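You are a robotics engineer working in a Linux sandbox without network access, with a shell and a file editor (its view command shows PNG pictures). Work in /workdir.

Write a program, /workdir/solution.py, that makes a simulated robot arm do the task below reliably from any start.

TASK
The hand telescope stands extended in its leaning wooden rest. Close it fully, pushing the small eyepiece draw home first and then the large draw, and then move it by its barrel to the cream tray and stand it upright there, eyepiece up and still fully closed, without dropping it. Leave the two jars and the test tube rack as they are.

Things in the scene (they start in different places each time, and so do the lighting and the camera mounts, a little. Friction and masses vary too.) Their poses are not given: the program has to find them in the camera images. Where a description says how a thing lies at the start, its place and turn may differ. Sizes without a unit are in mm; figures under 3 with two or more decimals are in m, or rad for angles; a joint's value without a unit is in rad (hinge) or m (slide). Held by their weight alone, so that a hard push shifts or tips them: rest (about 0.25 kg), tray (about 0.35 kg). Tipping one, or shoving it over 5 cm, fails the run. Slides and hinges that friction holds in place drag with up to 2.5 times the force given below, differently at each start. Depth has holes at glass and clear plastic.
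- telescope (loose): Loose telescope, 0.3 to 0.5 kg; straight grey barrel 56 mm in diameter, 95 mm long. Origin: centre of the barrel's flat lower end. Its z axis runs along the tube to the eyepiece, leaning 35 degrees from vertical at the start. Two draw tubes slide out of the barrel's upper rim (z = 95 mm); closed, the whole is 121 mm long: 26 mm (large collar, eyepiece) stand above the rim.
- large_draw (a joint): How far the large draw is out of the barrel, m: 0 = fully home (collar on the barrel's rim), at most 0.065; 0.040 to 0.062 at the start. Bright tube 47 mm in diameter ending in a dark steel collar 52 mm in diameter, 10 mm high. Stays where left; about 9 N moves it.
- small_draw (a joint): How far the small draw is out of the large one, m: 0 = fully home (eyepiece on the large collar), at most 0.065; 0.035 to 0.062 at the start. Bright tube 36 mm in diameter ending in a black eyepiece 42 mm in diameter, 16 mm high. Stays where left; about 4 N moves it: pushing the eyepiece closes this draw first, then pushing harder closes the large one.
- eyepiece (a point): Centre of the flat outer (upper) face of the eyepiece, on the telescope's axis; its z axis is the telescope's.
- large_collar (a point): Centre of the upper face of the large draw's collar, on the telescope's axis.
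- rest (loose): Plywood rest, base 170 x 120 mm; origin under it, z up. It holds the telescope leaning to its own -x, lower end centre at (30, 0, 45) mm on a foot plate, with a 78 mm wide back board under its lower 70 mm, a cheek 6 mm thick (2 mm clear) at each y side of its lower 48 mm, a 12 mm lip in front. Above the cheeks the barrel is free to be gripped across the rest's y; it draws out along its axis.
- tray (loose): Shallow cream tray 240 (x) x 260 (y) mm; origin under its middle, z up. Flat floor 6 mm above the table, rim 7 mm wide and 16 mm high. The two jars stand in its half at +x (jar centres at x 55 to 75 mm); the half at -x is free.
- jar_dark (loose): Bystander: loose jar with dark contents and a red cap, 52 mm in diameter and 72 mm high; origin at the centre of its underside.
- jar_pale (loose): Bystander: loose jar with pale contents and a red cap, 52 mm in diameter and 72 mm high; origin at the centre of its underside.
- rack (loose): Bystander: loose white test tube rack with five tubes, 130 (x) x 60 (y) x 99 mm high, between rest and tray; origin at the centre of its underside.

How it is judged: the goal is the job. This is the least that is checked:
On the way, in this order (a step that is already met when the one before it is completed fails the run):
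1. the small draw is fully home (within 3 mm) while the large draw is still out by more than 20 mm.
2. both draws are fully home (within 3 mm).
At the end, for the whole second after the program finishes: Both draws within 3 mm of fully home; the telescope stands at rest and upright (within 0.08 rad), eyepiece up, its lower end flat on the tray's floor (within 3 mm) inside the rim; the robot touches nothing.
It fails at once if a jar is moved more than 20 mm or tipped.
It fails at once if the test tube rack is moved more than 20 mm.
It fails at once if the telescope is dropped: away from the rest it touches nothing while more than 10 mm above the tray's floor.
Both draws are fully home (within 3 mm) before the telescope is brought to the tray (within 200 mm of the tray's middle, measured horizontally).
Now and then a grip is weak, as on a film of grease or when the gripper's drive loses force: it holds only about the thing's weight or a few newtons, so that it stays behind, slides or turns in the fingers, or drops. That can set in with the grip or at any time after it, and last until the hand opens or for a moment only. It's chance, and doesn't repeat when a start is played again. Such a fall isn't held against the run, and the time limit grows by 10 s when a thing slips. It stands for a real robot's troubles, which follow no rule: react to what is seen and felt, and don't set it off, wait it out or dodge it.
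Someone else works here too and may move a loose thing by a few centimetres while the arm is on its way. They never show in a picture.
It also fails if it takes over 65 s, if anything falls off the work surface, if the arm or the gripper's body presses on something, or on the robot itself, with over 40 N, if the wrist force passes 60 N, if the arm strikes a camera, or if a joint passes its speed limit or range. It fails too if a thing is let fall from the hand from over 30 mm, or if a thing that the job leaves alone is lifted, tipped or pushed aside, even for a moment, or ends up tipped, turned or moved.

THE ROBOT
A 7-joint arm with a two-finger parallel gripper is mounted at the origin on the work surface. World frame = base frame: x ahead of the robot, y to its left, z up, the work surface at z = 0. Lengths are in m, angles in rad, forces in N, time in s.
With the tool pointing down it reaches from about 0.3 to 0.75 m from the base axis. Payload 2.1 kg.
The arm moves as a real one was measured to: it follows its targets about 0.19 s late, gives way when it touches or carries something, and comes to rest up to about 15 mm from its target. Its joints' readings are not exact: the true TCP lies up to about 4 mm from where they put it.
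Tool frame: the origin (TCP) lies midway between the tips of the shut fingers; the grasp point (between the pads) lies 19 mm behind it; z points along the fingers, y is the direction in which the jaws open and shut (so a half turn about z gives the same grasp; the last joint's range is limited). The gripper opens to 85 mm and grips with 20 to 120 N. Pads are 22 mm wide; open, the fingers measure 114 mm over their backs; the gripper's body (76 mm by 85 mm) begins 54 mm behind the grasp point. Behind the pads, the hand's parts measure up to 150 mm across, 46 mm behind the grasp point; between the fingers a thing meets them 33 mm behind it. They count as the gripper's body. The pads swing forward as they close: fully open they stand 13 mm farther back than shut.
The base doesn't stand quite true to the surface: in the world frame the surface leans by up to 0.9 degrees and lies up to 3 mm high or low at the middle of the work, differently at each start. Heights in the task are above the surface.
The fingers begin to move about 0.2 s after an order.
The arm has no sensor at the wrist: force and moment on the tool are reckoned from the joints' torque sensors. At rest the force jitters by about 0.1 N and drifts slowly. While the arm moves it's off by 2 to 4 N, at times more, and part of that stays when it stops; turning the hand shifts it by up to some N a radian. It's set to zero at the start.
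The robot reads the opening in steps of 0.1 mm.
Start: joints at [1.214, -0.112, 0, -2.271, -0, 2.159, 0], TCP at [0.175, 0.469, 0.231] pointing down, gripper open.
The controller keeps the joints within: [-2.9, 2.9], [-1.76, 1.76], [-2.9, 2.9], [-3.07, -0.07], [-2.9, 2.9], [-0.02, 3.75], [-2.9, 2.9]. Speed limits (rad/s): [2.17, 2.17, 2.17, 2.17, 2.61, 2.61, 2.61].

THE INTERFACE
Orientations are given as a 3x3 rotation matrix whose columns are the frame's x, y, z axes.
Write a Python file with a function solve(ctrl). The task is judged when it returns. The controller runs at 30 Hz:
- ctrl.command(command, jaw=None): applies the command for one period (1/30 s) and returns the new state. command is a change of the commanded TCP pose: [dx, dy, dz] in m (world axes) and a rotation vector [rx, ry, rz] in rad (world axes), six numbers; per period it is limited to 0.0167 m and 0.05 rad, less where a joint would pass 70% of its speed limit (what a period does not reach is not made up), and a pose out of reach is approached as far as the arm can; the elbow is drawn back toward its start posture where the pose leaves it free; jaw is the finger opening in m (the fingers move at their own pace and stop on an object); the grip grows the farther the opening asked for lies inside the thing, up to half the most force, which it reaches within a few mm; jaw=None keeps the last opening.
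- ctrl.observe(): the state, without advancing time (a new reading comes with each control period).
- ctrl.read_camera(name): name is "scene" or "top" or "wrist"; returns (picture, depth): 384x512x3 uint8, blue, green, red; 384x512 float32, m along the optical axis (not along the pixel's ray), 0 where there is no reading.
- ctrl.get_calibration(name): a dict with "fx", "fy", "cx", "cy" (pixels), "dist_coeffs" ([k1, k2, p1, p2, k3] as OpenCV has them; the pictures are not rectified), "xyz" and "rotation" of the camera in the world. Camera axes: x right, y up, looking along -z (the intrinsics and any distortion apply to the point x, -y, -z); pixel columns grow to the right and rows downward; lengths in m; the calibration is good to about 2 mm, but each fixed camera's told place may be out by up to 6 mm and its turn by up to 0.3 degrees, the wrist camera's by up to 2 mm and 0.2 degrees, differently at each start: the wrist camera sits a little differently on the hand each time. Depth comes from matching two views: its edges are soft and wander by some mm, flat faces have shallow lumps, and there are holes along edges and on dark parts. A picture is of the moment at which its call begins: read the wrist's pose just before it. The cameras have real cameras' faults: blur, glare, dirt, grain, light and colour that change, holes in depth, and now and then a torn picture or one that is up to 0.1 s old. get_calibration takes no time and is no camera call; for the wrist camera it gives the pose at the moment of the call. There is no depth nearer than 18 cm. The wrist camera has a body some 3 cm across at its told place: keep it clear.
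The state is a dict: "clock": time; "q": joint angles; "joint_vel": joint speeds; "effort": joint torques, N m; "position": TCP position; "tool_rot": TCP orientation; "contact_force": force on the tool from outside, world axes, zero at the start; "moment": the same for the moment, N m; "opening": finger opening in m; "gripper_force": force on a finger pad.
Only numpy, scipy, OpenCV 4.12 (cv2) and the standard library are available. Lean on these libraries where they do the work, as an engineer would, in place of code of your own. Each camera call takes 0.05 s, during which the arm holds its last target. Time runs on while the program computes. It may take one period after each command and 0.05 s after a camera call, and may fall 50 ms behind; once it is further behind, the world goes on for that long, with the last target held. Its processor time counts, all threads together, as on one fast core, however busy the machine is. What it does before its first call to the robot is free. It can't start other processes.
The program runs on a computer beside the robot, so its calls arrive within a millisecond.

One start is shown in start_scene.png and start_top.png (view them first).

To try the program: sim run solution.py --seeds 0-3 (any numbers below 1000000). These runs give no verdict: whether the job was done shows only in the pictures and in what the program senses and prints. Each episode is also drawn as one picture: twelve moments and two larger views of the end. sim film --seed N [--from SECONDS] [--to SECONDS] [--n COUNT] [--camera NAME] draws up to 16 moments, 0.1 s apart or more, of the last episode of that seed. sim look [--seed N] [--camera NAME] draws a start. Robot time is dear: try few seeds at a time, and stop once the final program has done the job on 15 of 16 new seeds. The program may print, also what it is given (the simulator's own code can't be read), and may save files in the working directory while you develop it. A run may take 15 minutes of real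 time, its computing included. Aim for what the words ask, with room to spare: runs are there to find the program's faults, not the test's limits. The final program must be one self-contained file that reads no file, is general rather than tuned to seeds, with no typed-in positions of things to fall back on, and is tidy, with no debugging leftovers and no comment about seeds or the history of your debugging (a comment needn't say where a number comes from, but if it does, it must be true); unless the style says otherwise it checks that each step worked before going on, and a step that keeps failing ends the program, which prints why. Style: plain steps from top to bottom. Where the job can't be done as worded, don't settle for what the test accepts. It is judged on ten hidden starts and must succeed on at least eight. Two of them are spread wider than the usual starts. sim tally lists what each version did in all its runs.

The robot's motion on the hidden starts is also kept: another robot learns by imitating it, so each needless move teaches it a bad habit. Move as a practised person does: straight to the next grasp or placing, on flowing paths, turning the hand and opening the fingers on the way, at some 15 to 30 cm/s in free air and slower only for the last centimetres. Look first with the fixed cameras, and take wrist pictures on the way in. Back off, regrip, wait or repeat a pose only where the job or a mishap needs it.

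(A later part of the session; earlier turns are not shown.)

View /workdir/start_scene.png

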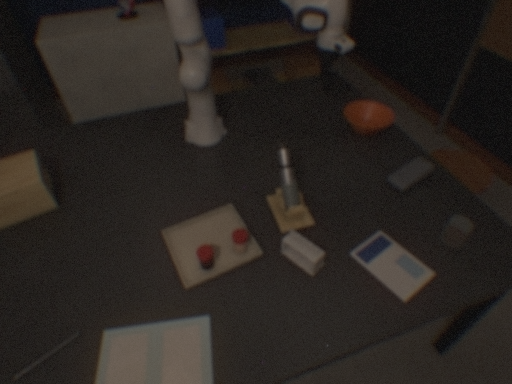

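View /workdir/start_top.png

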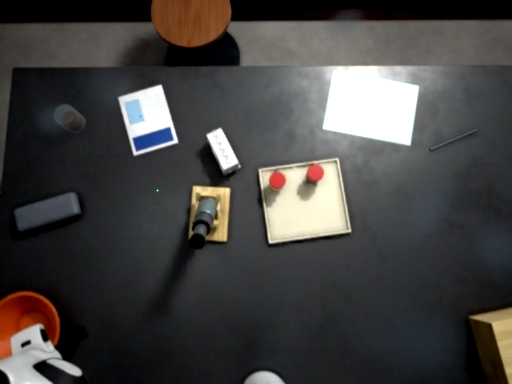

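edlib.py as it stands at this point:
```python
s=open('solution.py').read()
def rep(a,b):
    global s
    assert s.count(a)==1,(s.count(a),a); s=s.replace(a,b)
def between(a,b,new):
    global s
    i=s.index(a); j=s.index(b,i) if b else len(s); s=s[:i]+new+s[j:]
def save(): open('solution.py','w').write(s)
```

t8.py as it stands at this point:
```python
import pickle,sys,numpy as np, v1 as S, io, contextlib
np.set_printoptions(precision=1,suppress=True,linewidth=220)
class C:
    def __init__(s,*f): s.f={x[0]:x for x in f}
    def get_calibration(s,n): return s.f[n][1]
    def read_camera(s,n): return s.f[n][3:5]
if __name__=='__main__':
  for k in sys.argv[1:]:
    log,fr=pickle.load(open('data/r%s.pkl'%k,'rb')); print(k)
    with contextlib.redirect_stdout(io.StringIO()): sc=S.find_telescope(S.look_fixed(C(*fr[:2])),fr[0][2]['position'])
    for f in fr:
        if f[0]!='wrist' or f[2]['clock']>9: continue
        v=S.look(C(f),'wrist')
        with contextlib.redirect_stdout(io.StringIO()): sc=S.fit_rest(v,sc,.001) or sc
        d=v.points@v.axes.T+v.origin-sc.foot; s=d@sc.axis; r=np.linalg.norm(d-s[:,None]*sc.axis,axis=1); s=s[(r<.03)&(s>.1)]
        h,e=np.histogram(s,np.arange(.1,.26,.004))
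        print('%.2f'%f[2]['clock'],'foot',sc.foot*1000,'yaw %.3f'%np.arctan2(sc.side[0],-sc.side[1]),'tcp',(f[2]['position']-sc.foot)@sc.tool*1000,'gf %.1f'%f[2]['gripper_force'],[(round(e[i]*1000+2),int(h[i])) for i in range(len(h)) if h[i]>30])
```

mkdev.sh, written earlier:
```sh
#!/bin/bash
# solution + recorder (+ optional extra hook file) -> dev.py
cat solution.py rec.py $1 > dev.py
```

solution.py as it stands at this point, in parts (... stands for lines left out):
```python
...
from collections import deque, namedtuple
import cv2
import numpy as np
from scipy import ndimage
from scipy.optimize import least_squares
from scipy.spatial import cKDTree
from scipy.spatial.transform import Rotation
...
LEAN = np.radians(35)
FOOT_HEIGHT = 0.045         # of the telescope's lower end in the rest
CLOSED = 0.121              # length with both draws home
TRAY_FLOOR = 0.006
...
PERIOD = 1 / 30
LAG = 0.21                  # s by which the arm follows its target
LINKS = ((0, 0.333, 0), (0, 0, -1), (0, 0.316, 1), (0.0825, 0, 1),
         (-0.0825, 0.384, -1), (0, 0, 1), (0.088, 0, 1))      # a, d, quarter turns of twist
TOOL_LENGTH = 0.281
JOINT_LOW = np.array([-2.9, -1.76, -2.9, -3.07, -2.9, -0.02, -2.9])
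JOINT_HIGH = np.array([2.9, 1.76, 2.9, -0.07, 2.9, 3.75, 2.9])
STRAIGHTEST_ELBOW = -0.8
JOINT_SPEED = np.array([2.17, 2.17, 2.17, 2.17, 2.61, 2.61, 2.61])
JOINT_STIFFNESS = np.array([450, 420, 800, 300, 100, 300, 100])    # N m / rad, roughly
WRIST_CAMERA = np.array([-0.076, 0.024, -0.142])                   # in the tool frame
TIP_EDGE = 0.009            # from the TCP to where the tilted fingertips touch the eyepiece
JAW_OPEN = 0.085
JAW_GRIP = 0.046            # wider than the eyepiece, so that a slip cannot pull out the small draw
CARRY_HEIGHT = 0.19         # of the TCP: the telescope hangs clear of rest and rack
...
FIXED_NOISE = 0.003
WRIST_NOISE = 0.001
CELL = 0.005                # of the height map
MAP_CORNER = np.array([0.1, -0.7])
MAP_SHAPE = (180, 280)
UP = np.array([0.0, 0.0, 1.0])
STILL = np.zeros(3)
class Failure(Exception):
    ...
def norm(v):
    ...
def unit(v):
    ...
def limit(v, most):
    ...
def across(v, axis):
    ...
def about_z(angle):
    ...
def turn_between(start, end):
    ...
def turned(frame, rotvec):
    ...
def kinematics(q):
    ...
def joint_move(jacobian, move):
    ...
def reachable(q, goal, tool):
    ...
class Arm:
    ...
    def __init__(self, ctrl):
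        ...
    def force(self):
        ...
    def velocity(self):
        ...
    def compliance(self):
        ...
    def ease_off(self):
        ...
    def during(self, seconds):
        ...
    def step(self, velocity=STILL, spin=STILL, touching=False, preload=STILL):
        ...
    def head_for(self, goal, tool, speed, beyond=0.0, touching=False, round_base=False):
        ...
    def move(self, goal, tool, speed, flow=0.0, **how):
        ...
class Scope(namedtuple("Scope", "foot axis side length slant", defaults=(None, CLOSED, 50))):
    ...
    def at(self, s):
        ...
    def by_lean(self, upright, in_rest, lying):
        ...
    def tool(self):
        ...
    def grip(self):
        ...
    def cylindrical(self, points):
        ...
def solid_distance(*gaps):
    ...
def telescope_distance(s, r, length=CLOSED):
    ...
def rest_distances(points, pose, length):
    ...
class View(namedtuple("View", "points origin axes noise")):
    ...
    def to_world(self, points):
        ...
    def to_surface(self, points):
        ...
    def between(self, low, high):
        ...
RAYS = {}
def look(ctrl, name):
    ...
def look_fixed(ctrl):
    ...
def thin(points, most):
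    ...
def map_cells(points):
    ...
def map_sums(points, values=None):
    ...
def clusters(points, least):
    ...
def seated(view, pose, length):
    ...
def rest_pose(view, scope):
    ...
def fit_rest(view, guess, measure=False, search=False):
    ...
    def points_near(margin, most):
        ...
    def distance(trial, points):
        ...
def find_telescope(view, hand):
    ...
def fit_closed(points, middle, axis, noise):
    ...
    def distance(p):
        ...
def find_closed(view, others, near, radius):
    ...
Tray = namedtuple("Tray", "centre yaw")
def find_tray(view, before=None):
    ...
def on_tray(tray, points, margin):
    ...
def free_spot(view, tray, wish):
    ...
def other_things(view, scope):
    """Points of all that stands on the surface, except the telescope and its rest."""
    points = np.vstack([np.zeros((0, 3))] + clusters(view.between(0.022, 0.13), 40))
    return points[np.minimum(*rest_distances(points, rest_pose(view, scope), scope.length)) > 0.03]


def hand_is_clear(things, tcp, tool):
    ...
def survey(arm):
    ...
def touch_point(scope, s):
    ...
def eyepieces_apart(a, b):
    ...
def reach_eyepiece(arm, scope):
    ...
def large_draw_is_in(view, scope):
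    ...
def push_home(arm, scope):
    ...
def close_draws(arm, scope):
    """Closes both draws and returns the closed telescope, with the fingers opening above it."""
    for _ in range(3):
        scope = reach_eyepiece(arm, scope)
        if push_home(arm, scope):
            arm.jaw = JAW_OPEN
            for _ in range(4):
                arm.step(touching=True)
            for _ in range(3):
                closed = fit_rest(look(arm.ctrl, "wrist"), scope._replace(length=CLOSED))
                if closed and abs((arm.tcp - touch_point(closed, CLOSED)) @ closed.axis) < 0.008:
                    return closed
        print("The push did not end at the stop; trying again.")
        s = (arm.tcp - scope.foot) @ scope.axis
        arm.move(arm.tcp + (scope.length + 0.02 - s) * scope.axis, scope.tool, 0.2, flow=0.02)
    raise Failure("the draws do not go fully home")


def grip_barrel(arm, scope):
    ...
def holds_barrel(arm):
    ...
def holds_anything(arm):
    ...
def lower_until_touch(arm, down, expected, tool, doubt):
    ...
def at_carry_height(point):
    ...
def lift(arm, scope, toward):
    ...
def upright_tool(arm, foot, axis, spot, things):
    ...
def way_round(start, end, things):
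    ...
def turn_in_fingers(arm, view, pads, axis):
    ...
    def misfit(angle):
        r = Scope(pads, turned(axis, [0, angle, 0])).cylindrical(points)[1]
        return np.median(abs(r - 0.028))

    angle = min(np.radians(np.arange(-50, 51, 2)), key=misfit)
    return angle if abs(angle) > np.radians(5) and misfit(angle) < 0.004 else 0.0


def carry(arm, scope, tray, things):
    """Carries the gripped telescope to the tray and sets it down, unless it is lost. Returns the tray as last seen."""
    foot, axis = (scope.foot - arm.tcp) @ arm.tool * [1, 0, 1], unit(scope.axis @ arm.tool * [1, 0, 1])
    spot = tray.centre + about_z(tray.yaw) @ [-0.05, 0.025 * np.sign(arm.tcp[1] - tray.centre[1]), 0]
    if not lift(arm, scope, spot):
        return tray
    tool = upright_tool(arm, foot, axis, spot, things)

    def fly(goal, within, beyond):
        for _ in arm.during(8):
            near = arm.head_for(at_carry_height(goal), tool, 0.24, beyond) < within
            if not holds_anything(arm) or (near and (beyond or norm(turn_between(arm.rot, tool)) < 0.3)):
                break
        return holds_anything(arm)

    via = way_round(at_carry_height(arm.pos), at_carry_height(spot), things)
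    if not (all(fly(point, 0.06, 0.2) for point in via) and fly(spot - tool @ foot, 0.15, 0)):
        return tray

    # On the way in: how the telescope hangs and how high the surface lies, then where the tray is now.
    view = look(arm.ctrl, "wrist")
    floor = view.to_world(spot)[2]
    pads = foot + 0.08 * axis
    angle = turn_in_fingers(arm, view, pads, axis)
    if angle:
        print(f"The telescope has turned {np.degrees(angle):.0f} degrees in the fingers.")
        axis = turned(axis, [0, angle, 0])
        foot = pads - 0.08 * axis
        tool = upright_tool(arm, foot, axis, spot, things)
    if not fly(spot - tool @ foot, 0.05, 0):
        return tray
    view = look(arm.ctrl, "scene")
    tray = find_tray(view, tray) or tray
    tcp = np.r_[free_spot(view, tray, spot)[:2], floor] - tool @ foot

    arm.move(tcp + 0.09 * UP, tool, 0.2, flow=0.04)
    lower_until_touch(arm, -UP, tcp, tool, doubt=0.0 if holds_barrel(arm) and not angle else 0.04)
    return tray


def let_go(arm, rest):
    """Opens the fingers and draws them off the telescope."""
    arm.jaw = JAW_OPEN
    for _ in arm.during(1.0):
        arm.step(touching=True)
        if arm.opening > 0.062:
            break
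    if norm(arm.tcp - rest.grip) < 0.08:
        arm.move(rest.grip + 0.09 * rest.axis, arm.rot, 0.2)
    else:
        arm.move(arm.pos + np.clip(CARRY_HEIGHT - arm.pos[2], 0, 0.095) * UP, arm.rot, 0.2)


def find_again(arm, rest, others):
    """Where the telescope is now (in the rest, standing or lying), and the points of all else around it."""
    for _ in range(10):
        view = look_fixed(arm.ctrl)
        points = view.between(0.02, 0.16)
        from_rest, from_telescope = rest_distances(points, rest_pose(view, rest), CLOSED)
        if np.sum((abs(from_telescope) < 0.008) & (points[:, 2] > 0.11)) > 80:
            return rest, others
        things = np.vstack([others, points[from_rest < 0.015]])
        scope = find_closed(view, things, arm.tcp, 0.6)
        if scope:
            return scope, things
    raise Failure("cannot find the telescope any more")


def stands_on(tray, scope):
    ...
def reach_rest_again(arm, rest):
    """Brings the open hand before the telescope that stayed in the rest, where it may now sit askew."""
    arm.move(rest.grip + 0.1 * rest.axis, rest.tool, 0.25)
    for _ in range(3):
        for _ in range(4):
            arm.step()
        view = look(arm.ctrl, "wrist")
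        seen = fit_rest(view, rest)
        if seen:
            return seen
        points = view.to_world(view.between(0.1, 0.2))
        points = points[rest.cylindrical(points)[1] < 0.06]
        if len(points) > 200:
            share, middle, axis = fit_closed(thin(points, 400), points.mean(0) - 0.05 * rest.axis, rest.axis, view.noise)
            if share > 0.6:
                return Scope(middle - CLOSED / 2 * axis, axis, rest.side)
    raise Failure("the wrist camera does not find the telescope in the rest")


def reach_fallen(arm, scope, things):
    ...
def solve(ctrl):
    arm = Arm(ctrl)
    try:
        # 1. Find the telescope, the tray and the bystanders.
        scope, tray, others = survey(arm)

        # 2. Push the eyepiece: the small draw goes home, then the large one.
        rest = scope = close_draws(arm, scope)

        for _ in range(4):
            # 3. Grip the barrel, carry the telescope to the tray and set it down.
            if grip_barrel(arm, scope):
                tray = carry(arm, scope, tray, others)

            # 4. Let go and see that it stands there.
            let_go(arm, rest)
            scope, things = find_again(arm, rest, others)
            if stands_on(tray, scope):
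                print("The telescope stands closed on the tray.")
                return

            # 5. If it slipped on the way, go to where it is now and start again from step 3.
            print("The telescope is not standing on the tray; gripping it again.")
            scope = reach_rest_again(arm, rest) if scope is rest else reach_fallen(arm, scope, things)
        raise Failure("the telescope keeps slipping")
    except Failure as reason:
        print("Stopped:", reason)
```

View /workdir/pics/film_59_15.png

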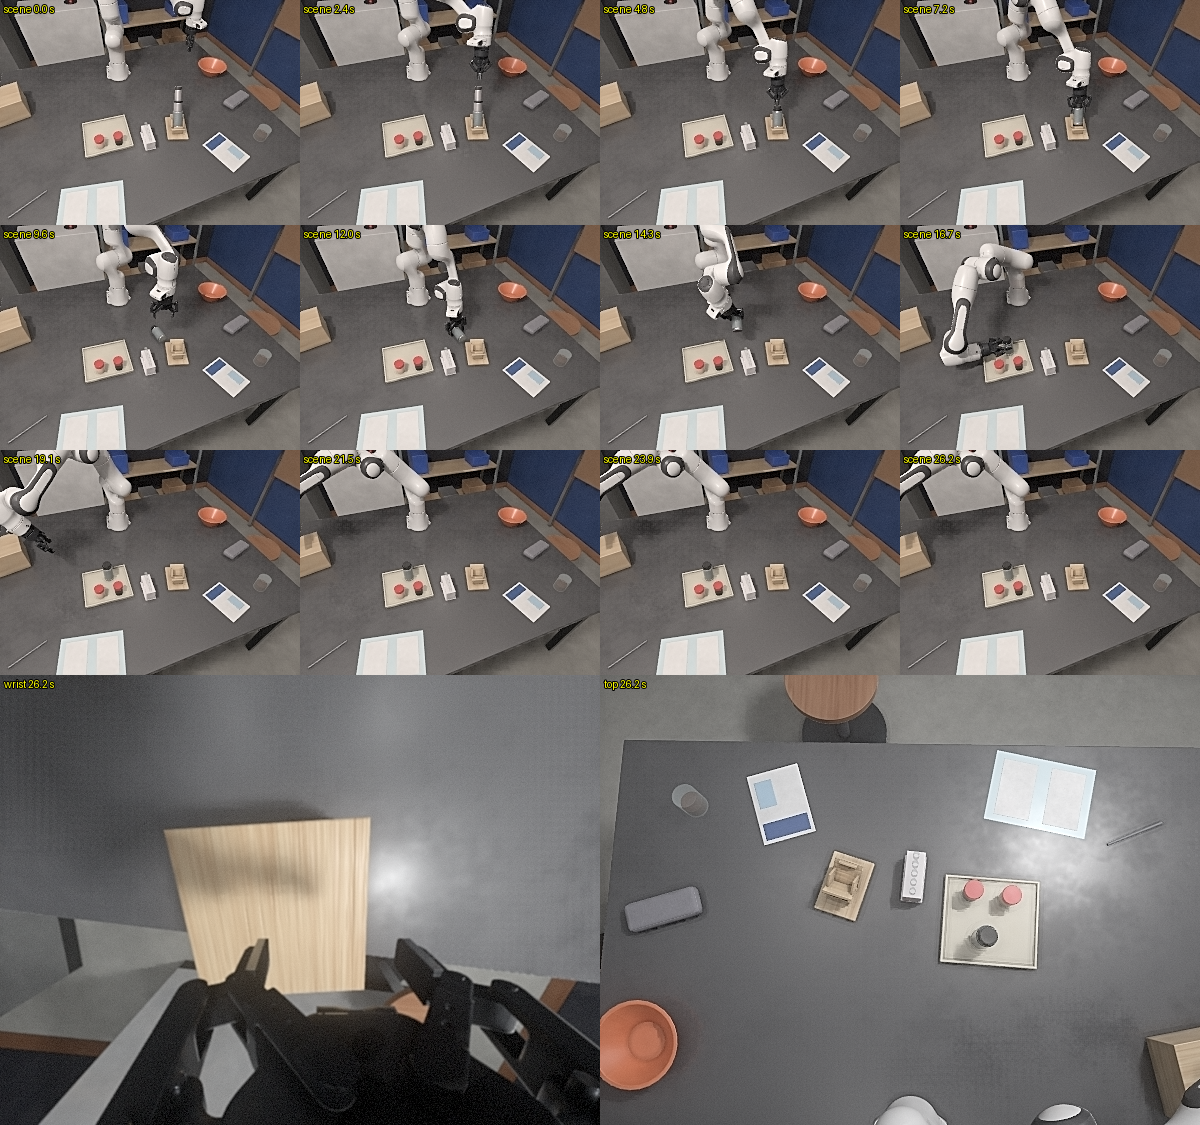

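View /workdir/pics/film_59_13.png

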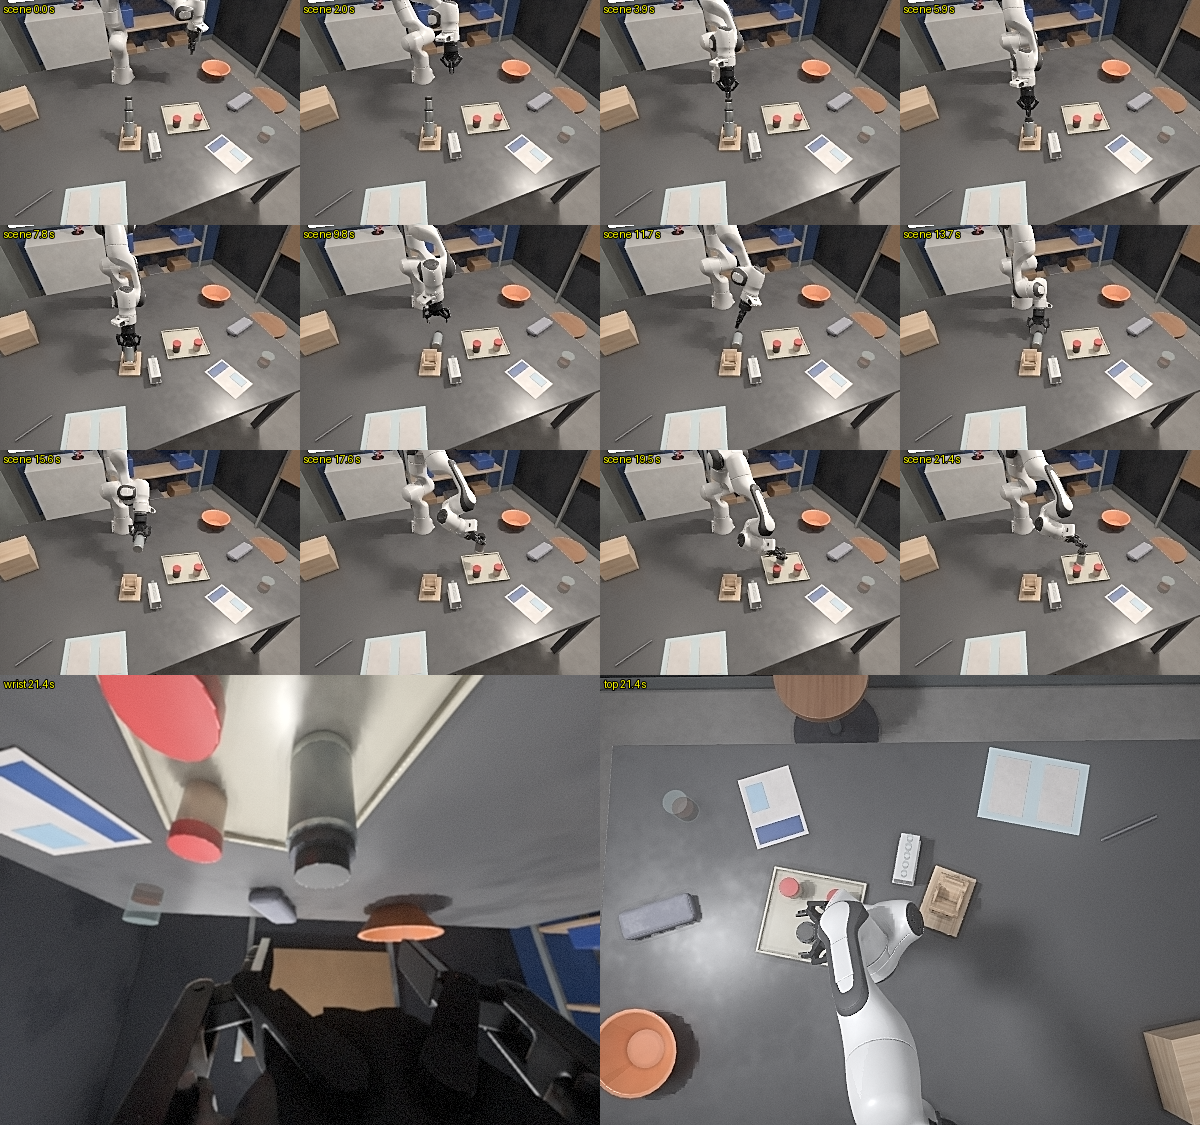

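```bash
cd /workdir; python3 - <<'E'
from edlib import *
rep("view.between(0.022, 0.13), 40)","view.between(0.022, 0.16), 40)")
rep("find_closed(view, things, arm.tcp, 0.6)","find_closed(view, things, arm.tcp, 0.45)")
rep('''        arm.move(arm.pos + np.clip(CARRY_HEIGHT - arm.pos[2], 0, 0.095) * UP, arm.rot, 0.2)''',
'''        rise = 0.145 + 0.05 * arm.rot[2, 2]        # a tilted hand has to rise farther
        arm.move(arm.pos + np.clip(CARRY_HEIGHT + 0.015 - arm.pos[2], 0, rise) * UP, arm.rot, 0.2)''')
rep('''        for _ in range(4):
            # 3.''','''        things = others
        for _ in range(4):
            # 3.''')
rep("carry(arm, scope, tray, others)","carry(arm, scope, tray, things)")
save()
E
sed -n '/^# -* the steps/,$p' solution.py; awk 'length>120{print FILENAME": "FNR": "length}' solution.py
```

```text
# ------------------------------------------------------------------ the steps

def survey(arm):
    """Finds the telescope, the tray and the things to keep clear of with the fixed cameras."""
    for _ in range(5):
        view = look_fixed(arm.ctrl)
        scope, tray = find_telescope(view, arm.tcp), find_tray(view)
        if scope and tray:
            return scope, tray, other_things(view, scope)
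    raise Failure("cannot find the " + ("tray" if scope else "telescope"))


def touch_point(scope, s):
    """Where the TCP is when the fingertips' edge is on the axis at s."""
    return scope.at(s) - TIP_EDGE * scope.tool[:, 0]


def eyepieces_apart(a, b):
    """How far two findings of the eyepiece differ, across the hand's way in."""
    return norm(across(a.at(a.length) - b.at(b.length), unit(a.tool[:, 2] + b.tool[:, 2])))


def reach_eyepiece(arm, scope):
    """Brings the shut fingertips to the eyepiece, taking wrist pictures on the way in."""
    arm.jaw = 0.0
    arm.move(touch_point(scope, scope.length) - 0.1 * scope.tool[:, 2], scope.tool, 0.27, flow=0.04, round_base=True)
    fits, looked, sure = [], 0.0, False
    for _ in arm.during(6):
        goal, tool = touch_point(scope, scope.length), scope.tool
        ahead = tool[:, 2]
        gap, aside = (goal - arm.pos) @ ahead, norm(across(goal - arm.tcp, ahead))
        ready = sure and aside < 0.005 + gap / 10
        if ready and gap < 0.01:
            return scope
        speed = np.clip(3 * gap, 0.055, 0.16) if ready else np.clip(4 * (gap - (0.012 if sure else 0.05)), -0.08, 0.16)
        arm.step(limit(4 * across(goal - arm.pos, ahead), 0.2) + speed * ahead, 5 * turn_between(arm.rot, tool))
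        if arm.clock < looked + 0.2 or (aside > 0.03 and not fits):
            continue
        looked = arm.clock + 0.05
        in_range = (goal - arm.tcp) @ ahead > 0.042       # nearer, the eyepiece gives no depth
        fit = fit_rest(look(arm.ctrl, "wrist"), scope, measure=in_range)
        if fit and (in_range or eyepieces_apart(fit, scope) > 0.008):
            # A picture may be stale or torn: go by the one of the last three that agrees best with the others.
            fits = [fit] + fits[:2]
            scope = min(fits, key=lambda a: sum(eyepieces_apart(a, b) for b in fits))
            sure = any(eyepieces_apart(fit, other) < 0.004 for other in fits[1:])
    raise Failure("the wrist camera does not confirm where the eyepiece is")


def large_draw_is_in(view, scope):
    """Whether the large collar's face shows on the barrel, as it does only with the small draw still out."""
    scope = fit_rest(view, scope) or scope
    s, r = scope.cylindrical(view.to_world(view.between(0.09, 0.17)))
    return np.sum((s > 0.101) & (s < 0.112) & (r > 0.019) & (r < 0.027)) > 80


def push_home(arm, scope):
    """Pushes the eyepiece along the axis. Returns whether it came up against the stop where that should be."""
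    tool = scope.tool
    line = touch_point(scope, 0)
    # A push along the axis would slide the rest away. The target is set off sideways to make the force steeper.
    heading = -scope.axis - 0.5 * unit(across(UP, scope.axis))
    preload, sliding, stopped, order_seen = np.zeros(3), 0.0, False, False
    for _ in arm.during(7):
        s = (arm.tcp - line) @ scope.axis
        push = 2 * arm.pad_force
        if s > CLOSED + 0.012:
            sliding = push
        stopped = s < CLOSED + 0.012 and push > max(sliding, 10) + 4
        missed = s < scope.length - 0.025 and push < 1 and sliding < 1
        if stopped or missed or push > 32 or s < CLOSED - 0.025:
            break
        if s < CLOSED + 0.03 and not order_seen:
            order_seen = True        # the order can only be wrong if this drag is within both draws' ranges
            if 8 < push < 10.5 and large_draw_is_in(look(arm.ctrl, "wrist"), scope):
                arm.ease_off()
                arm.move(arm.tcp + 0.04 * scope.axis, tool, 0.15)
                raise Failure("the large draw gave way before the small one, and cannot be drawn out again")
        soon = s - 0.012
        expected = np.interp(soon, [CLOSED, CLOSED + 0.008, CLOSED + 0.045, CLOSED + 0.06], [push + 4, 11, 11, 6])
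        force = max(push, expected) if soon < scope.length else 0
        preload += 0.4 * (force * across(arm.compliance() @ heading, scope.axis) - preload)
        speed = np.clip(3 * (s - CLOSED - 0.008), 0.03, 0.07)
        arm.step(4 * across(line - arm.pos, scope.axis) - speed * scope.axis, touching=True, preload=preload)
    arm.ease_off()
    arm.trim[:3] = across(arm.trim[:3], scope.axis) + 0.006 * scope.axis
    for _ in range(3):
        arm.step(touching=True)
    return stopped


def close_draws(arm, scope):
    """Closes both draws and returns the closed telescope, with the fingers opening above it."""
    for _ in range(3):
        scope = reach_eyepiece(arm, scope)
        if push_home(arm, scope):
            arm.jaw = JAW_OPEN
            for _ in range(4):
                arm.step(touching=True)
            for _ in range(3):
                closed = fit_rest(look(arm.ctrl, "wrist"), scope._replace(length=CLOSED))
                if closed and abs((arm.tcp - touch_point(closed, CLOSED)) @ closed.axis) < 0.008:
                    return closed
        print("The push did not end at the stop; trying again.")
        s = (arm.tcp - scope.foot) @ scope.axis
        arm.move(arm.tcp + (scope.length + 0.02 - s) * scope.axis, scope.tool, 0.2, flow=0.02)
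    raise Failure("the draws do not go fully home")


def grip_barrel(arm, scope):
    """Slides the open fingers over the barrel and shuts them. Returns whether they hold it firmly."""
    tool, goal = scope.tool, scope.grip
    way_in = scope.axis if scope.axis[2] > 0.7 else -tool[:, 2]
    arm.jaw = JAW_OPEN
    for _ in arm.during(4):
        if norm(arm.tcp - goal) < 0.007:
            break
        height = (arm.pos - goal) @ way_in
        lined_up = arm.opening > 0.04 and norm(across(arm.tcp - goal, way_in)) < 0.008
        speed = np.clip(5 * (height if lined_up else min(height - 0.045, 0.01)), 0 if height > 0 else -0.05, 0.11)
        arm.step(4 * across(goal - arm.pos, way_in) - speed * way_in * (arm.opening > 0.02),
                 5 * turn_between(arm.rot, tool), touching=arm.opening < 0.02)
        if arm.opening > 0.075 and arm.pad_force > 5:
            arm.ease_off()
            return False
    else:
        return False
    arm.jaw = JAW_GRIP
    for _ in arm.during(1.0):
        arm.head_for(goal, tool, 0.1, touching=arm.pad_force > 2)
        if arm.pad_force > 40 and abs(arm.opening - arm.recent[-2]["opening"]) < 0.0003:
            return holds_barrel(arm)
    return False


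def holds_barrel(arm):
    return 0.0525 < arm.opening < 0.059 and arm.pad_force > 25


def holds_anything(arm):
    return arm.opening > JAW_GRIP + 0.002


def lower_until_touch(arm, down, expected, tool, doubt):
    """Moves along `down` until the load is borne: with the TCP at `expected`, or up to `doubt` sooner."""
    free = arm.force()
    for _ in arm.during(5):
        left, lead = (expected - arm.tcp) @ down, (arm.pos - arm.tcp) @ down
        rise, speed = -(arm.force() - free) @ down, arm.velocity() @ down
        if speed > 0.025:
            free += 0.2 * (arm.force() - free)
        stalled = speed < 0.012 and lead > 0.01 and rise > (2.5 if left < 0.005 else 7)
        if stalled or rise > 14 or not holds_anything(arm):
            arm.ease_off()
            return
        if lead > 0.06 or left < -0.025:
            break
        speed = np.clip(3 * (left - lead - doubt), 0.04, 0.16)
        arm.step(limit(4 * across(expected - arm.pos, down), 0.15) + speed * down, 5 * turn_between(arm.rot, tool),
                 touching=left < 0.012 + doubt or rise > 4)
    arm.ease_off()
    raise Failure("the telescope did not touch down where it should")


def at_carry_height(point):
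    return np.r_[point[:2], CARRY_HEIGHT]


def lift(arm, scope, toward):
    """Draws the telescope out of the rest, or lifts it. If the grip fails at once, it is put back."""
    way_out = scope.axis if scope.axis[2] > 0.7 else UP
    start, tool = arm.tcp, arm.rot
    out = start + 0.085 * way_out
    for goal in (out, at_carry_height(out + 0.02 * unit(toward - out))):
        for _ in arm.during(3):
            if not holds_barrel(arm):
                if holds_anything(arm):
                    lower_until_touch(arm, -way_out, start, tool, doubt=0.035)
                return False
            if arm.head_for(goal, tool, 0.18, beyond=0.04) < 0.025:
                break
    return True


def upright_tool(arm, foot, axis, spot, things):
    """The hand's turn, nearest its present one, that stands the telescope (foot, axis in the tool) on the spot."""
    tool = Rotation.align_vectors(UP, arm.rot @ axis)[0].as_matrix() @ arm.rot
    for yaw in sorted(np.radians(np.arange(-150, 181, 30)), key=abs):
        option = about_z(yaw) @ tool
        tcp = spot - option @ foot
        over_far_side = -option[:, 2] @ unit(across(spot, UP)) > 0.55
        if not over_far_side and hand_is_clear(things, tcp, option) and reachable(arm.state["q"], tcp + 0.06 * UP, option):
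            return option
    raise Failure("the hand cannot stand the telescope on the tray from this grip")


def way_round(start, end, things):
    """Points to pass between start and end, if needed, so that the load never hangs over the things."""
    share = np.linspace(0.25, 0.75, 15)[:, None]
    tree = cKDTree(things[:, :2])
    for inward in np.arange(0, 0.1, 0.02):
        via = (start + end) / 2 - inward * unit(across(start + end, UP))
        path = np.where(share < 0.5, start + 2 * share * (via - start), end + 2 * (1 - share) * (via - end))
        if tree.query(path[:, :2], distance_upper_bound=0.045)[0].min() > 0.045:
            break
    return [via] if inward else []


def turn_in_fingers(arm, view, pads, axis):
    """The angle about the jaws' line by which the wrist camera shows the barrel to have turned, if it has."""
    points = (view.to_world(view.between(0.09, CARRY_HEIGHT)) - arm.tcp) @ arm.tool
    points = points[(np.linalg.norm(points - pads, axis=1) < 0.1) & (abs(points[:, 1]) < 0.03)]
    if len(points) < 60:
        return 0.0

    def misfit(angle):
        r = Scope(pads, turned(axis, [0, angle, 0])).cylindrical(points)[1]
        return np.median(abs(r - 0.028))

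    angle = min(np.radians(np.arange(-50, 51, 2)), key=misfit)
    return angle if abs(angle) > np.radians(5) and misfit(angle) < 0.004 else 0.0


def carry(arm, scope, tray, things):
    """Carries the gripped telescope to the tray and sets it down, unless it is lost. Returns the tray as last seen."""
    foot, axis = (scope.foot - arm.tcp) @ arm.tool * [1, 0, 1], unit(scope.axis @ arm.tool * [1, 0, 1])
    spot = tray.centre + about_z(tray.yaw) @ [-0.05, 0.025 * np.sign(arm.tcp[1] - tray.centre[1]), 0]
    if not lift(arm, scope, spot):
        return tray
    tool = upright_tool(arm, foot, axis, spot, things)

    def fly(goal, within, beyond):
        for _ in arm.during(8):
            near = arm.head_for(at_carry_height(goal), tool, 0.24, beyond) < within
            if not holds_anything(arm) or (near and (beyond or norm(turn_between(arm.rot, tool)) < 0.3)):
                break
        return holds_anything(arm)

    via = way_round(at_carry_height(arm.pos), at_carry_height(spot), things)
    if not (all(fly(point, 0.06, 0.2) for point in via) and fly(spot - tool @ foot, 0.15, 0)):
        return tray

    # On the way in: how the telescope hangs and how high the surface lies, then where the tray is now.
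    view = look(arm.ctrl, "wrist")
    floor = view.to_world(spot)[2]
    pads = foot + 0.08 * axis
    angle = turn_in_fingers(arm, view, pads, axis)
    if angle:
        print(f"The telescope has turned {np.degrees(angle):.0f} degrees in the fingers.")
        axis = turned(axis, [0, angle, 0])
        foot = pads - 0.08 * axis
        tool = upright_tool(arm, foot, axis, spot, things)
    if not fly(spot - tool @ foot, 0.05, 0):
        return tray
    view = look(arm.ctrl, "scene")
    tray = find_tray(view, tray) or tray
    tcp = np.r_[free_spot(view, tray, spot)[:2], floor] - tool @ foot

    arm.move(tcp + 0.09 * UP, tool, 0.2, flow=0.04)
    lower_until_touch(arm, -UP, tcp, tool, doubt=0.0 if holds_barrel(arm) and not angle else 0.04)
    return tray


def let_go(arm, rest):
    """Opens the fingers and draws them off the telescope."""
    arm.jaw = JAW_OPEN
    for _ in arm.during(1.0):
        arm.step(touching=True)
        if arm.opening > 0.062:
            break
    if norm(arm.tcp - rest.grip) < 0.08:
        arm.move(rest.grip + 0.09 * rest.axis, arm.rot, 0.2)
    else:
        rise = 0.145 + 0.05 * arm.rot[2, 2]        # a tilted hand has to rise farther
        arm.move(arm.pos + np.clip(CARRY_HEIGHT + 0.015 - arm.pos[2], 0, rise) * UP, arm.rot, 0.2)


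def find_again(arm, rest, others):
    """Where the telescope is now (in the rest, standing or lying), and the points of all else around it."""
    for _ in range(10):
        view = look_fixed(arm.ctrl)
        points = view.between(0.02, 0.16)
        from_rest, from_telescope = rest_distances(points, rest_pose(view, rest), CLOSED)
        if np.sum((abs(from_telescope) < 0.008) & (points[:, 2] > 0.11)) > 80:
            return rest, others
        things = np.vstack([others, points[from_rest < 0.015]])
        scope = find_closed(view, things, arm.tcp, 0.45)
        if scope:
            return scope, things
    raise Failure("cannot find the telescope any more")


def stands_on(tray, scope):
    return scope.axis[2] > 0.99 and abs(scope.foot[2] - TRAY_FLOOR) < 0.012 and on_tray(tray, scope.foot, 0.02)


def reach_rest_again(arm, rest):
    """Brings the open hand before the telescope that stayed in the rest, where it may now sit askew."""
    arm.move(rest.grip + 0.1 * rest.axis, rest.tool, 0.25)
    for _ in range(3):
        for _ in range(4):
            arm.step()
        view = look(arm.ctrl, "wrist")
        seen = fit_rest(view, rest)
        if seen:
            return seen
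        points = view.to_world(view.between(0.1, 0.2))
        points = points[rest.cylindrical(points)[1] < 0.06]
        if len(points) > 200:
            share, middle, axis = fit_closed(thin(points, 400), points.mean(0) - 0.05 * rest.axis, rest.axis, view.noise)
            if share > 0.6:
                return Scope(middle - CLOSED / 2 * axis, axis, rest.side)
    raise Failure("the wrist camera does not find the telescope in the rest")


def reach_fallen(arm, scope, things):
    """Takes a close look at the telescope that fell, and brings the open hand before it."""
    down = Rotation.align_vectors(-UP, arm.rot[:, 2])[0].as_matrix() @ arm.rot
    for _ in range(14):
        middle = scope.at(CLOSED / 2)
        arm.move(at_carry_height(middle) + 0.06 * down[:, 0] + 0.02 * UP, down, 0.28, flow=0.02)
        for _ in range(8):
            arm.step()
        seen = find_closed(look(arm.ctrl, "wrist"), things, middle, 0.2)
        still = seen and norm(seen.foot - scope.foot) < 0.005
        scope = seen or scope
        if still:
            break
    else:
        raise Failure("the telescope does not show clearly, or does not lie still")

    angles = np.radians(np.arange(0, 360, 20 if scope.axis[2] > 0.98 else 180))
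    for slant in (50, 65, 80):
        options = [scope._replace(side=turned(scope.side, angle * scope.axis), slant=slant) for angle in angles]
        for option in sorted(options, key=lambda option: norm(turn_between(arm.rot, option.tool))):
            grip, tool = option.grip, option.tool
            before = grip - 0.08 * tool[:, 2]
            camera_when_upright = (grip + tool @ WRIST_CAMERA - option.foot) @ option.axis
            if (camera_when_upright > 0.04 and hand_is_clear(things, grip, tool)
                    and all(reachable(arm.state["q"], goal, tool) for goal in (before, grip))):
                arm.move(before, tool, 0.25, flow=0.02)
                return option
    raise Failure("the hand cannot get at the telescope where it is now")


def solve(ctrl):
    arm = Arm(ctrl)
    try:
        # 1. Find the telescope, the tray and the bystanders.
        scope, tray, others = survey(arm)

        # 2. Push the eyepiece: the small draw goes home, then the large one.
        rest = scope = close_draws(arm, scope)

        things = others
        for _ in range(4):
            # 3. Grip the barrel, carry the telescope to the tray and set it down.
            if grip_barrel(arm, scope):
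                tray = carry(arm, scope, tray, things)

            # 4. Let go and see that it stands there.
            let_go(arm, rest)
            scope, things = find_again(arm, rest, others)
            if stands_on(tray, scope):
                print("The telescope stands closed on the tray.")
                return

            # 5. If it slipped on the way, go to where it is now and start again from step 3.
            print("The telescope is not standing on the tray; gripping it again.")
            scope = reach_rest_again(arm, rest) if scope is rest else reach_fallen(arm, scope, things)
        raise Failure("the telescope keeps slipping")
    except Failure as reason:
        print("Stopped:", reason)
solution.py: 687: 123
solution.py: 805: 121
```

```bash
cd /workdir; python3 - <<'E'
from edlib import *
between('def push_home','def close_draws','''def push_home(arm, scope):
    """Pushes the eyepiece along the axis. Returns whether it came up against the stop where that should be."""
    line = touch_point(scope, 0)
    # A push along the axis would slide the rest away. The target is set off sideways to make the force steeper.
    heading = -scope.axis - 0.5 * unit(across(UP, scope.axis))
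    preload, sliding = np.zeros(3), 0.0
    touched = stopped = order_seen = False
    for _ in arm.during(7):
        push = 2 * arm.pad_force
        s = (arm.tcp - line) @ scope.axis
        if push > 2 and not touched:
            touched = True
            line, s = arm.tcp - scope.length * scope.axis, scope.length       # touch is surer than sight
        if s > CLOSED + 0.012:
            sliding = push
        stopped = s < CLOSED + 0.012 and push > max(sliding, 10) + 4
        missed = not touched and s < scope.length - 0.02
        if stopped or missed or push > 32 or s < CLOSED - 0.025:
            break
        if s < CLOSED + 0.03 and not order_seen:
            order_seen = True        # the order can only be wrong if this drag is within both draws' ranges
            if 8 < push < 10.5 and large_draw_is_in(look(arm.ctrl, "wrist"), scope):
                arm.ease_off()
                arm.move(arm.tcp + 0.04 * scope.axis, scope.tool, 0.15)
                raise Failure("the large draw gave way before the small one, and cannot be drawn out again")
        soon = s - 0.012             # where the eyepiece will be when this command takes effect
        expected = np.interp(soon - CLOSED, [0, 0.008, 0.045, 0.06], [push + 4, 11, 11, 6])
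        force = max(push, expected) if soon < scope.length else 0
        preload += 0.4 * (force * across(arm.compliance() @ heading, scope.axis) - preload)
        speed = np.clip(3 * (s - CLOSED - 0.008), 0.03, 0.07)
        arm.step(4 * across(line - arm.pos, scope.axis) - speed * scope.axis, touching=True, preload=preload)
    arm.ease_off()
    arm.trim[:3] = across(arm.trim[:3], scope.axis) + 0.006 * scope.axis      # unloads the fingertips
    for _ in range(3):
        arm.step(touching=True)
    return stopped


''')
rep('''        if not over_far_side and hand_is_clear(things, tcp, option) and reachable(arm.state["q"], tcp + 0.06 * UP, option):''',
'''        if (not over_far_side and hand_is_clear(things, tcp, option)
                and reachable(arm.state["q"], tcp + 0.06 * UP, option)):''')
rep('''            share, middle, axis = fit_closed(thin(points, 400), points.mean(0) - 0.05 * rest.axis, rest.axis, view.noise)''',
'''            middle = points.mean(0) - 0.05 * rest.axis
            share, middle, axis = fit_closed(thin(points, 400), middle, rest.axis, view.noise)''')
rep("    floor = view.to_world(spot)[2]\n","    floor = TRAY_FLOOR + np.clip(view.to_world(arm.tcp * [1, 1, 0])[2], -0.015, 0.015)\n")
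rep('''    def fly(goal, within, beyond):
''','''    def fly(goal, within, beyond):
        """Flies until within that distance of the goal. Returns whether the telescope is still in the hand."""
''')
rep('''        lined_up = arm.opening > 0.04 and norm(across(arm.tcp - goal, way_in)) < 0.008
''','''        # The fingertips pass the barrel's rim only when they are opening and lined up.
        lined_up = arm.opening > 0.04 and norm(across(arm.tcp - goal, way_in)) < 0.008
''')
rep('''        if arm.opening > 0.075 and arm.pad_force > 5:
''','''        if arm.opening > 0.075 and arm.pad_force > 5:       # a finger has run into something
''')
rep('''        if speed > 0.025:
''','''        if speed > 0.025:            # the force's zero wanders while the arm moves
''')
save()
E
wc -l solution.py; grep -c '^def \|^class ' solution.py; grep '^def \|^class ' solution.py | sort | uniq -d; python3 - <<'E'
import pickle,numpy as np, solution as S
from t8 import C
log,fr=pickle.load(open('data/r852740.pkl','rb')); v=S.look_fixed(C(*fr[:2])); sc=S.find_telescope(v,fr[0][2]['position']); tr=S.find_tray(v)
z=[(f[0],f[1],f[2],f[3],0*f[4]) for f in fr[:3]]
e=S.look_fixed(C(*z)); w=S.look(C(*z),'wrist')
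print(S.find_telescope(e,np.zeros(3)),S.find_tray(e),S.find_tray(e,tr),S.fit_rest(w,sc,True),S.find_closed(e,np.zeros((0,3)),sc.foot,.4),S.free_spot(e,tr,tr.centre),S.large_draw_is_in(w,sc),S.way_round(sc.foot,tr.centre,np.zeros((0,3))),S.other_things(e,sc).shape)
E
./mkdev.sh; sim run dev.py --seeds 0,100-106 | grep -v 'way_round\|carry ->\|find_closed\|lift\|picture'
```

```text
875 solution.py
57
None None None None None [0.5 0.3 0. ] False [] (0, 3)
seed 0: ran (6.43 s, 0.05 s of it while the program computed)
  peaks (forces smoothed over 0.04 s; joint_speed as a share of its limit): {'wrist_N': 10.13, 'joint_speed': 0.42}
  printed:
      0.00 survey -> foot [663.6 170.4  45. ] axis [-0.37  0.44  0.82] yaw -0.864 len 223.1 | [ 662.5 -207.5    6. ] 0.07 | (6968, 3)  tcp [174. 468. 229.] op 85.4 gf 0.0
      2.90 reach_eyepiece -> foot [668.4 168.4  54. ] axis [-0.4   0.42  0.81] yaw -0.838 len 229.0  tcp [570. 279. 260.] op 0.0 gf 0.0
      4.62 large_draw_is_in -> True  tcp [599. 235. 172.] op 0.0 gf 4.8
    Stopped: the large draw gave way before the small one, and cannot be drawn out again
    key 997930
seed 100: ran (13.04 s, 0.07 s of it while the program computed)
  peaks (forces smoothed over 0.04 s; joint_speed as a share of its limit): {'wrist_N': 14.67, 'joint_speed': 0.43}
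  printed:
      0.00 survey -> foot [611.3 184.9  45. ] axis [-0.41  0.4   0.82] yaw -0.771 len 212.5 | [ 512.5 -232.5    6. ] 0.21 | (6845, 3)  tcp [174. 468. 229.] op 85.4 gf 0.0
      2.91 reach_eyepiece -> foot [617.3 185.1  45.8] axis [-0.41  0.41  0.81] yaw -0.795 len 214.0  tcp [522. 286. 236.] op 0.0 gf 0.0
      4.38 large_draw_is_in -> False  tcp [550. 256. 167.] op -0.0 gf 5.2
      4.99 push_home -> True  tcp [561. 244. 144.] op -0.0 gf 6.3
      5.12 close_draws -> foot [613.1 189.7  47.8] axis [-0.41  0.41  0.82] yaw -0.804 len 121.0  tcp [562. 245. 145.] op 0.0 gf 0.0
      6.64 grip_barrel -> True  tcp [588. 220.  95.] op 54.6 gf 64.3
      8.61 turn_in_fingers -> 0.0  tcp [484. -35. 187.] op 54.6 gf 64.3
      10.54 lower_until_touch -> None  tcp [ 462. -216.   69.] op 54.6 gf 65.4
      11.64 find_again -> foot [ 464.6 -207.4    5.7] axis [0. 0. 1.] yaw 3.142 len 121.0 | (8594, 3)  tcp [ 466. -217.  169.] op 84.9 gf 0.0
    The telescope stands closed on the tray.
    key 433643
seed 101: ran (13.45 s)
  peaks (forces smoothed over 0.04 s; joint_speed as a share of its limit): {'wrist_N': 18.17, 'joint_speed': 0.44}
  printed:
      0.00 survey -> foot [595.4 -82.   45. ] axis [-0.49 -0.3   0.82] yaw 0.555 len 203.5 | [557.5 247.5   6. ] -0.07 | (6557, 3)  tcp [174. 468. 229.] op 85.4 gf 0.0
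      3.77 reach_eyepiece -> foot [591.7 -84.4  43. ] axis [-0.5  -0.29  0.82] yaw 0.545 len 205.9  tcp [ 477. -150.  223.] op 0.0 gf 0.0
      5.73 push_home -> True  tcp [ 521. -122.  139.] op -0.0 gf 8.2
      5.87 close_draws -> foot [591.5 -84.6  44. ] axis [-0.5  -0.29  0.81] yaw 0.546 len 121.0  tcp [ 521. -124.  140.] op 0.0 gf 0.0
      7.42 grip_barrel -> True  tcp [ 560. -106.   89.] op 54.8 gf 64.7
      8.95 turn_in_fingers -> 0.0  tcp [498.  39. 188.] op 54.8 gf 64.8
      10.95 lower_until_touch -> None  tcp [505. 223.  61.] op 54.8 gf 65.3
      12.05 find_again -> foot [509.1 225.2   5.3] axis [0. 0. 1.] yaw 3.142 len 121.0 | (8489, 3)  tcp [508. 224. 161.] op 84.9 gf 0.0
    The telescope stands closed on the tray.
    key 667175
seed 102: ran (13.26 s, 0.06 s of it while the program computed)
  peaks (forces smoothed over 0.04 s; joint_speed as a share of its limit): {'wrist_N': 17.99, 'joint_speed': 0.39}
  printed:
      0.00 survey -> foot [601.9 235.   45. ] axis [-0.57  0.1   0.82] yaw -0.171 len 208.6 | [ 497.5 -287.5    6. ] 0.00 | (6840, 3)  tcp [174. 468. 229.] op 85.4 gf 0.0
      2.84 reach_eyepiece -> foot [602.7 230.8  45.5] axis [-0.57  0.1   0.81] yaw -0.191 len 211.8  tcp [467. 253. 236.] op 0.0 gf 0.0
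      4.91 push_home -> True  tcp [522. 242. 142.] op -0.0 gf 7.0
      5.04 close_draws -> foot [599.7 230.4  44. ] axis [-0.57  0.1   0.82] yaw -0.189 len 121.0  tcp [523. 243. 143.] op 0.0 gf 0.1
      6.59 grip_barrel -> True  tcp [565. 238.  90.] op 54.8 gf 65.3
      8.72 turn_in_fingers -> 0.0  tcp [469. -79. 190.] op 54.8 gf 65.3
      10.76 lower_until_touch -> None  tcp [ 447. -261.   58.] op 54.8 gf 66.2
      11.86 find_again -> foot [ 454.5 -256.     1.5] axis [0. 0. 1.] yaw 3.142 len 121.0 | (8448, 3)  tcp [ 451. -262.  158.] op 84.9 gf 0.0
    The telescope stands closed on the tray.
    key 822396
seed 103: ran (15.05 s)
  peaks (forces smoothed over 0.04 s; joint_speed as a share of its limit): {'wrist_N': 19.62, 'joint_speed': 0.36}
  printed:
      0.00 survey -> foot [ 539.1 -376.5   45. ] axis [-0.55  0.16  0.82] yaw -0.281 len 224.3 | [597.5 187.5   6. ] 0.07 | (6710, 3)  tcp [174. 468. 229.] op 85.4 gf 0.0
      4.30 reach_eyepiece -> foot [ 535.8 -386.9   43.8] axis [-0.56  0.17  0.81] yaw -0.289 len 225.1  tcp [ 399. -346.  240.] op 0.0 gf 0.0
      6.63 push_home -> True  tcp [ 461. -365.  137.] op -0.0 gf 8.3
      6.77 close_draws -> foot [ 538.5 -385.9   43.3] axis [-0.56  0.16  0.81] yaw -0.276 len 121.0  tcp [ 460. -368.  138.] op 0.0 gf 0.0
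      8.35 grip_barrel -> True  tcp [ 504. -377.   89.] op 54.8 gf 64.2
      10.55 turn_in_fingers -> 0.0  tcp [516. -27. 187.] op 54.8 gf 64.3
      12.55 lower_until_touch -> None  tcp [548. 161.  62.] op 54.8 gf 64.9
      13.65 find_again -> foot [548.5 157.1   4.3] axis [0. 0. 1.] yaw 3.142 len 121.0 | (8706, 3)  tcp [551. 161. 162.] op 84.9 gf 0.0
    The telescope stands closed on the tray.
    key 306985
seed 104: ran (12.73 s, 0.15 s of it while the program computed)
  peaks (forces smoothed over 0.04 s; joint_speed as a share of its limit): {'wrist_N': 18.44, 'joint_speed': 0.39}
  printed:
      0.00 survey -> foot [629.7 296.   45. ] axis [-0.57  0.04  0.82] yaw -0.069 len 213.5 | [ 662.5 -157.5    6. ] 0.00 | (6694, 3)  tcp [174. 468. 229.] op 85.4 gf 0.0
      2.55 reach_eyepiece -> foot [641.2 296.1  43.4] axis [-0.58  0.01  0.82] yaw -0.029 len 214.4  tcp [502. 298. 232.] op 0.0 gf 0.0
      4.62 push_home -> True  tcp [559. 297. 145.] op -0.0 gf 8.1
      4.75 close_draws -> foot [635.8 292.7  47.6] axis [-0.57  0.03  0.82] yaw -0.073 len 121.0  tcp [560. 297. 147.] op 0.0 gf 0.0
      6.30 grip_barrel -> True  tcp [600. 297.  95.] op 54.7 gf 65.3
      8.20 turn_in_fingers -> 0.0  tcp [555.  51. 186.] op 54.7 gf 65.3
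      10.23 lower_until_touch -> None  tcp [ 615. -132.   64.] op 54.7 gf 65.9
      11.33 find_again -> foot [ 613.2 -125.     4.7] axis [0. 0. 1.] yaw 3.142 len 121.0 | (8490, 3)  tcp [ 618. -133.  164.] op 84.9 gf 0.0
    The telescope stands closed on the tray.
    key 534476
seed 105: ran (12.72 s)
  peaks (forces smoothed over 0.04 s; joint_speed as a share of its limit): {'wrist_N': 17.77, 'joint_speed': 0.4}
  printed:
      0.00 survey -> foot [601.7 293.5  45. ] axis [-0.57  0.03  0.82] yaw -0.054 len 218.0 | [ 622.5 -217.5    6. ] 0.07 | (6632, 3)  tcp [174. 468. 230.] op 85.4 gf 0.0
      2.30 reach_eyepiece -> foot [601.8 291.8  50. ] axis [-0.58  0.03  0.82] yaw -0.049 len 225.0  tcp [458. 301. 244.] op 0.0 gf 0.0
      4.57 push_home -> True  tcp [520. 294. 144.] op -0.0 gf 7.1
      4.70 close_draws -> foot [600.1 291.6  48.3] axis [-0.57  0.03  0.82] yaw -0.056 len 121.0  tcp [521. 296. 145.] op 0.0 gf 0.0
      6.25 grip_barrel -> True  tcp [565. 295.  95.] op 54.8 gf 64.4
      8.28 turn_in_fingers -> 0.0  tcp [550. -12. 187.] op 54.8 gf 64.5
      10.22 lower_until_touch -> None  tcp [ 575. -195.   69.] op 54.8 gf 65.2
      11.32 find_again -> foot [ 575.2 -189.8    6.5] axis [0. 0. 1.] yaw 3.142 len 121.0 | (8293, 3)  tcp [ 578. -196.  168.] op 84.9 gf 0.0
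    The telescope stands closed on the tray.
    key 739796
seed 106: ran (20.17 s)
  peaks (forces smoothed over 0.04 s; joint_speed as a share of its limit): {'wrist_N': 19.06, 'joint_speed': 0.44}
  printed:
      0.00 survey -> foot [ 631.4 -170.    45. ] axis [-0.57  0.09  0.82] yaw -0.156 len 207.0 | [592.5 327.5   6. ] -0.14 | (6129, 3)  tcp [174. 468. 229.] op 85.4 gf 0.0
      3.70 reach_eyepiece -> foot [ 634.  -173.9   39.8] axis [-0.57  0.12  0.81] yaw -0.208 len 207.8  tcp [ 503. -147.  225.] op 0.0 gf 0.0
      5.77 push_home -> True  tcp [ 559. -157.  141.] op -0.0 gf 7.4
      5.90 close_draws -> foot [ 636.9 -172.4   46.3] axis [-0.57  0.11  0.81] yaw -0.214 len 121.0  tcp [ 560. -158.  142.] op 0.0 gf 0.0
      7.48 grip_barrel -> True  tcp [ 602. -165.   91.] op 54.7 gf 64.0
      10.18 lower_until_touch -> None  tcp [ 619. -168.   93.] op 54.6 gf 69.6
      11.35 find_again -> foot [ 636.9 -172.4   46.3] axis [-0.57  0.11  0.81] yaw -0.214 len 121.0 | (6129, 3)  tcp [ 548. -152.  174.] op 84.9 gf 0.0
    The telescope is not standing on the tray; gripping it again.
      11.78 reach_rest_again -> foot [ 659.  -178.7   47.1] axis [-0.57  0.12  0.81] yaw -0.224 len 121.0  tcp [ 531. -150.  173.] op 84.9 gf 0.0
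      13.67 grip_barrel -> True  tcp [ 624. -171.   94.] op 54.7 gf 64.2
      15.70 turn_in_fingers -> 0.0  tcp [540. 125. 184.] op 54.7 gf 64.3
      17.67 lower_until_touch -> None  tcp [542. 312.  69.] op 54.7 gf 64.8
      18.77 find_again -> foot [544.2 311.5   4.3] axis [0. 0. 1.] yaw 3.142 len 121.0 | (7494, 3)  tcp [546. 313. 169.] op 84.9 gf 0.0
    The telescope stands closed on the tray.
    key 787392
8 run
```

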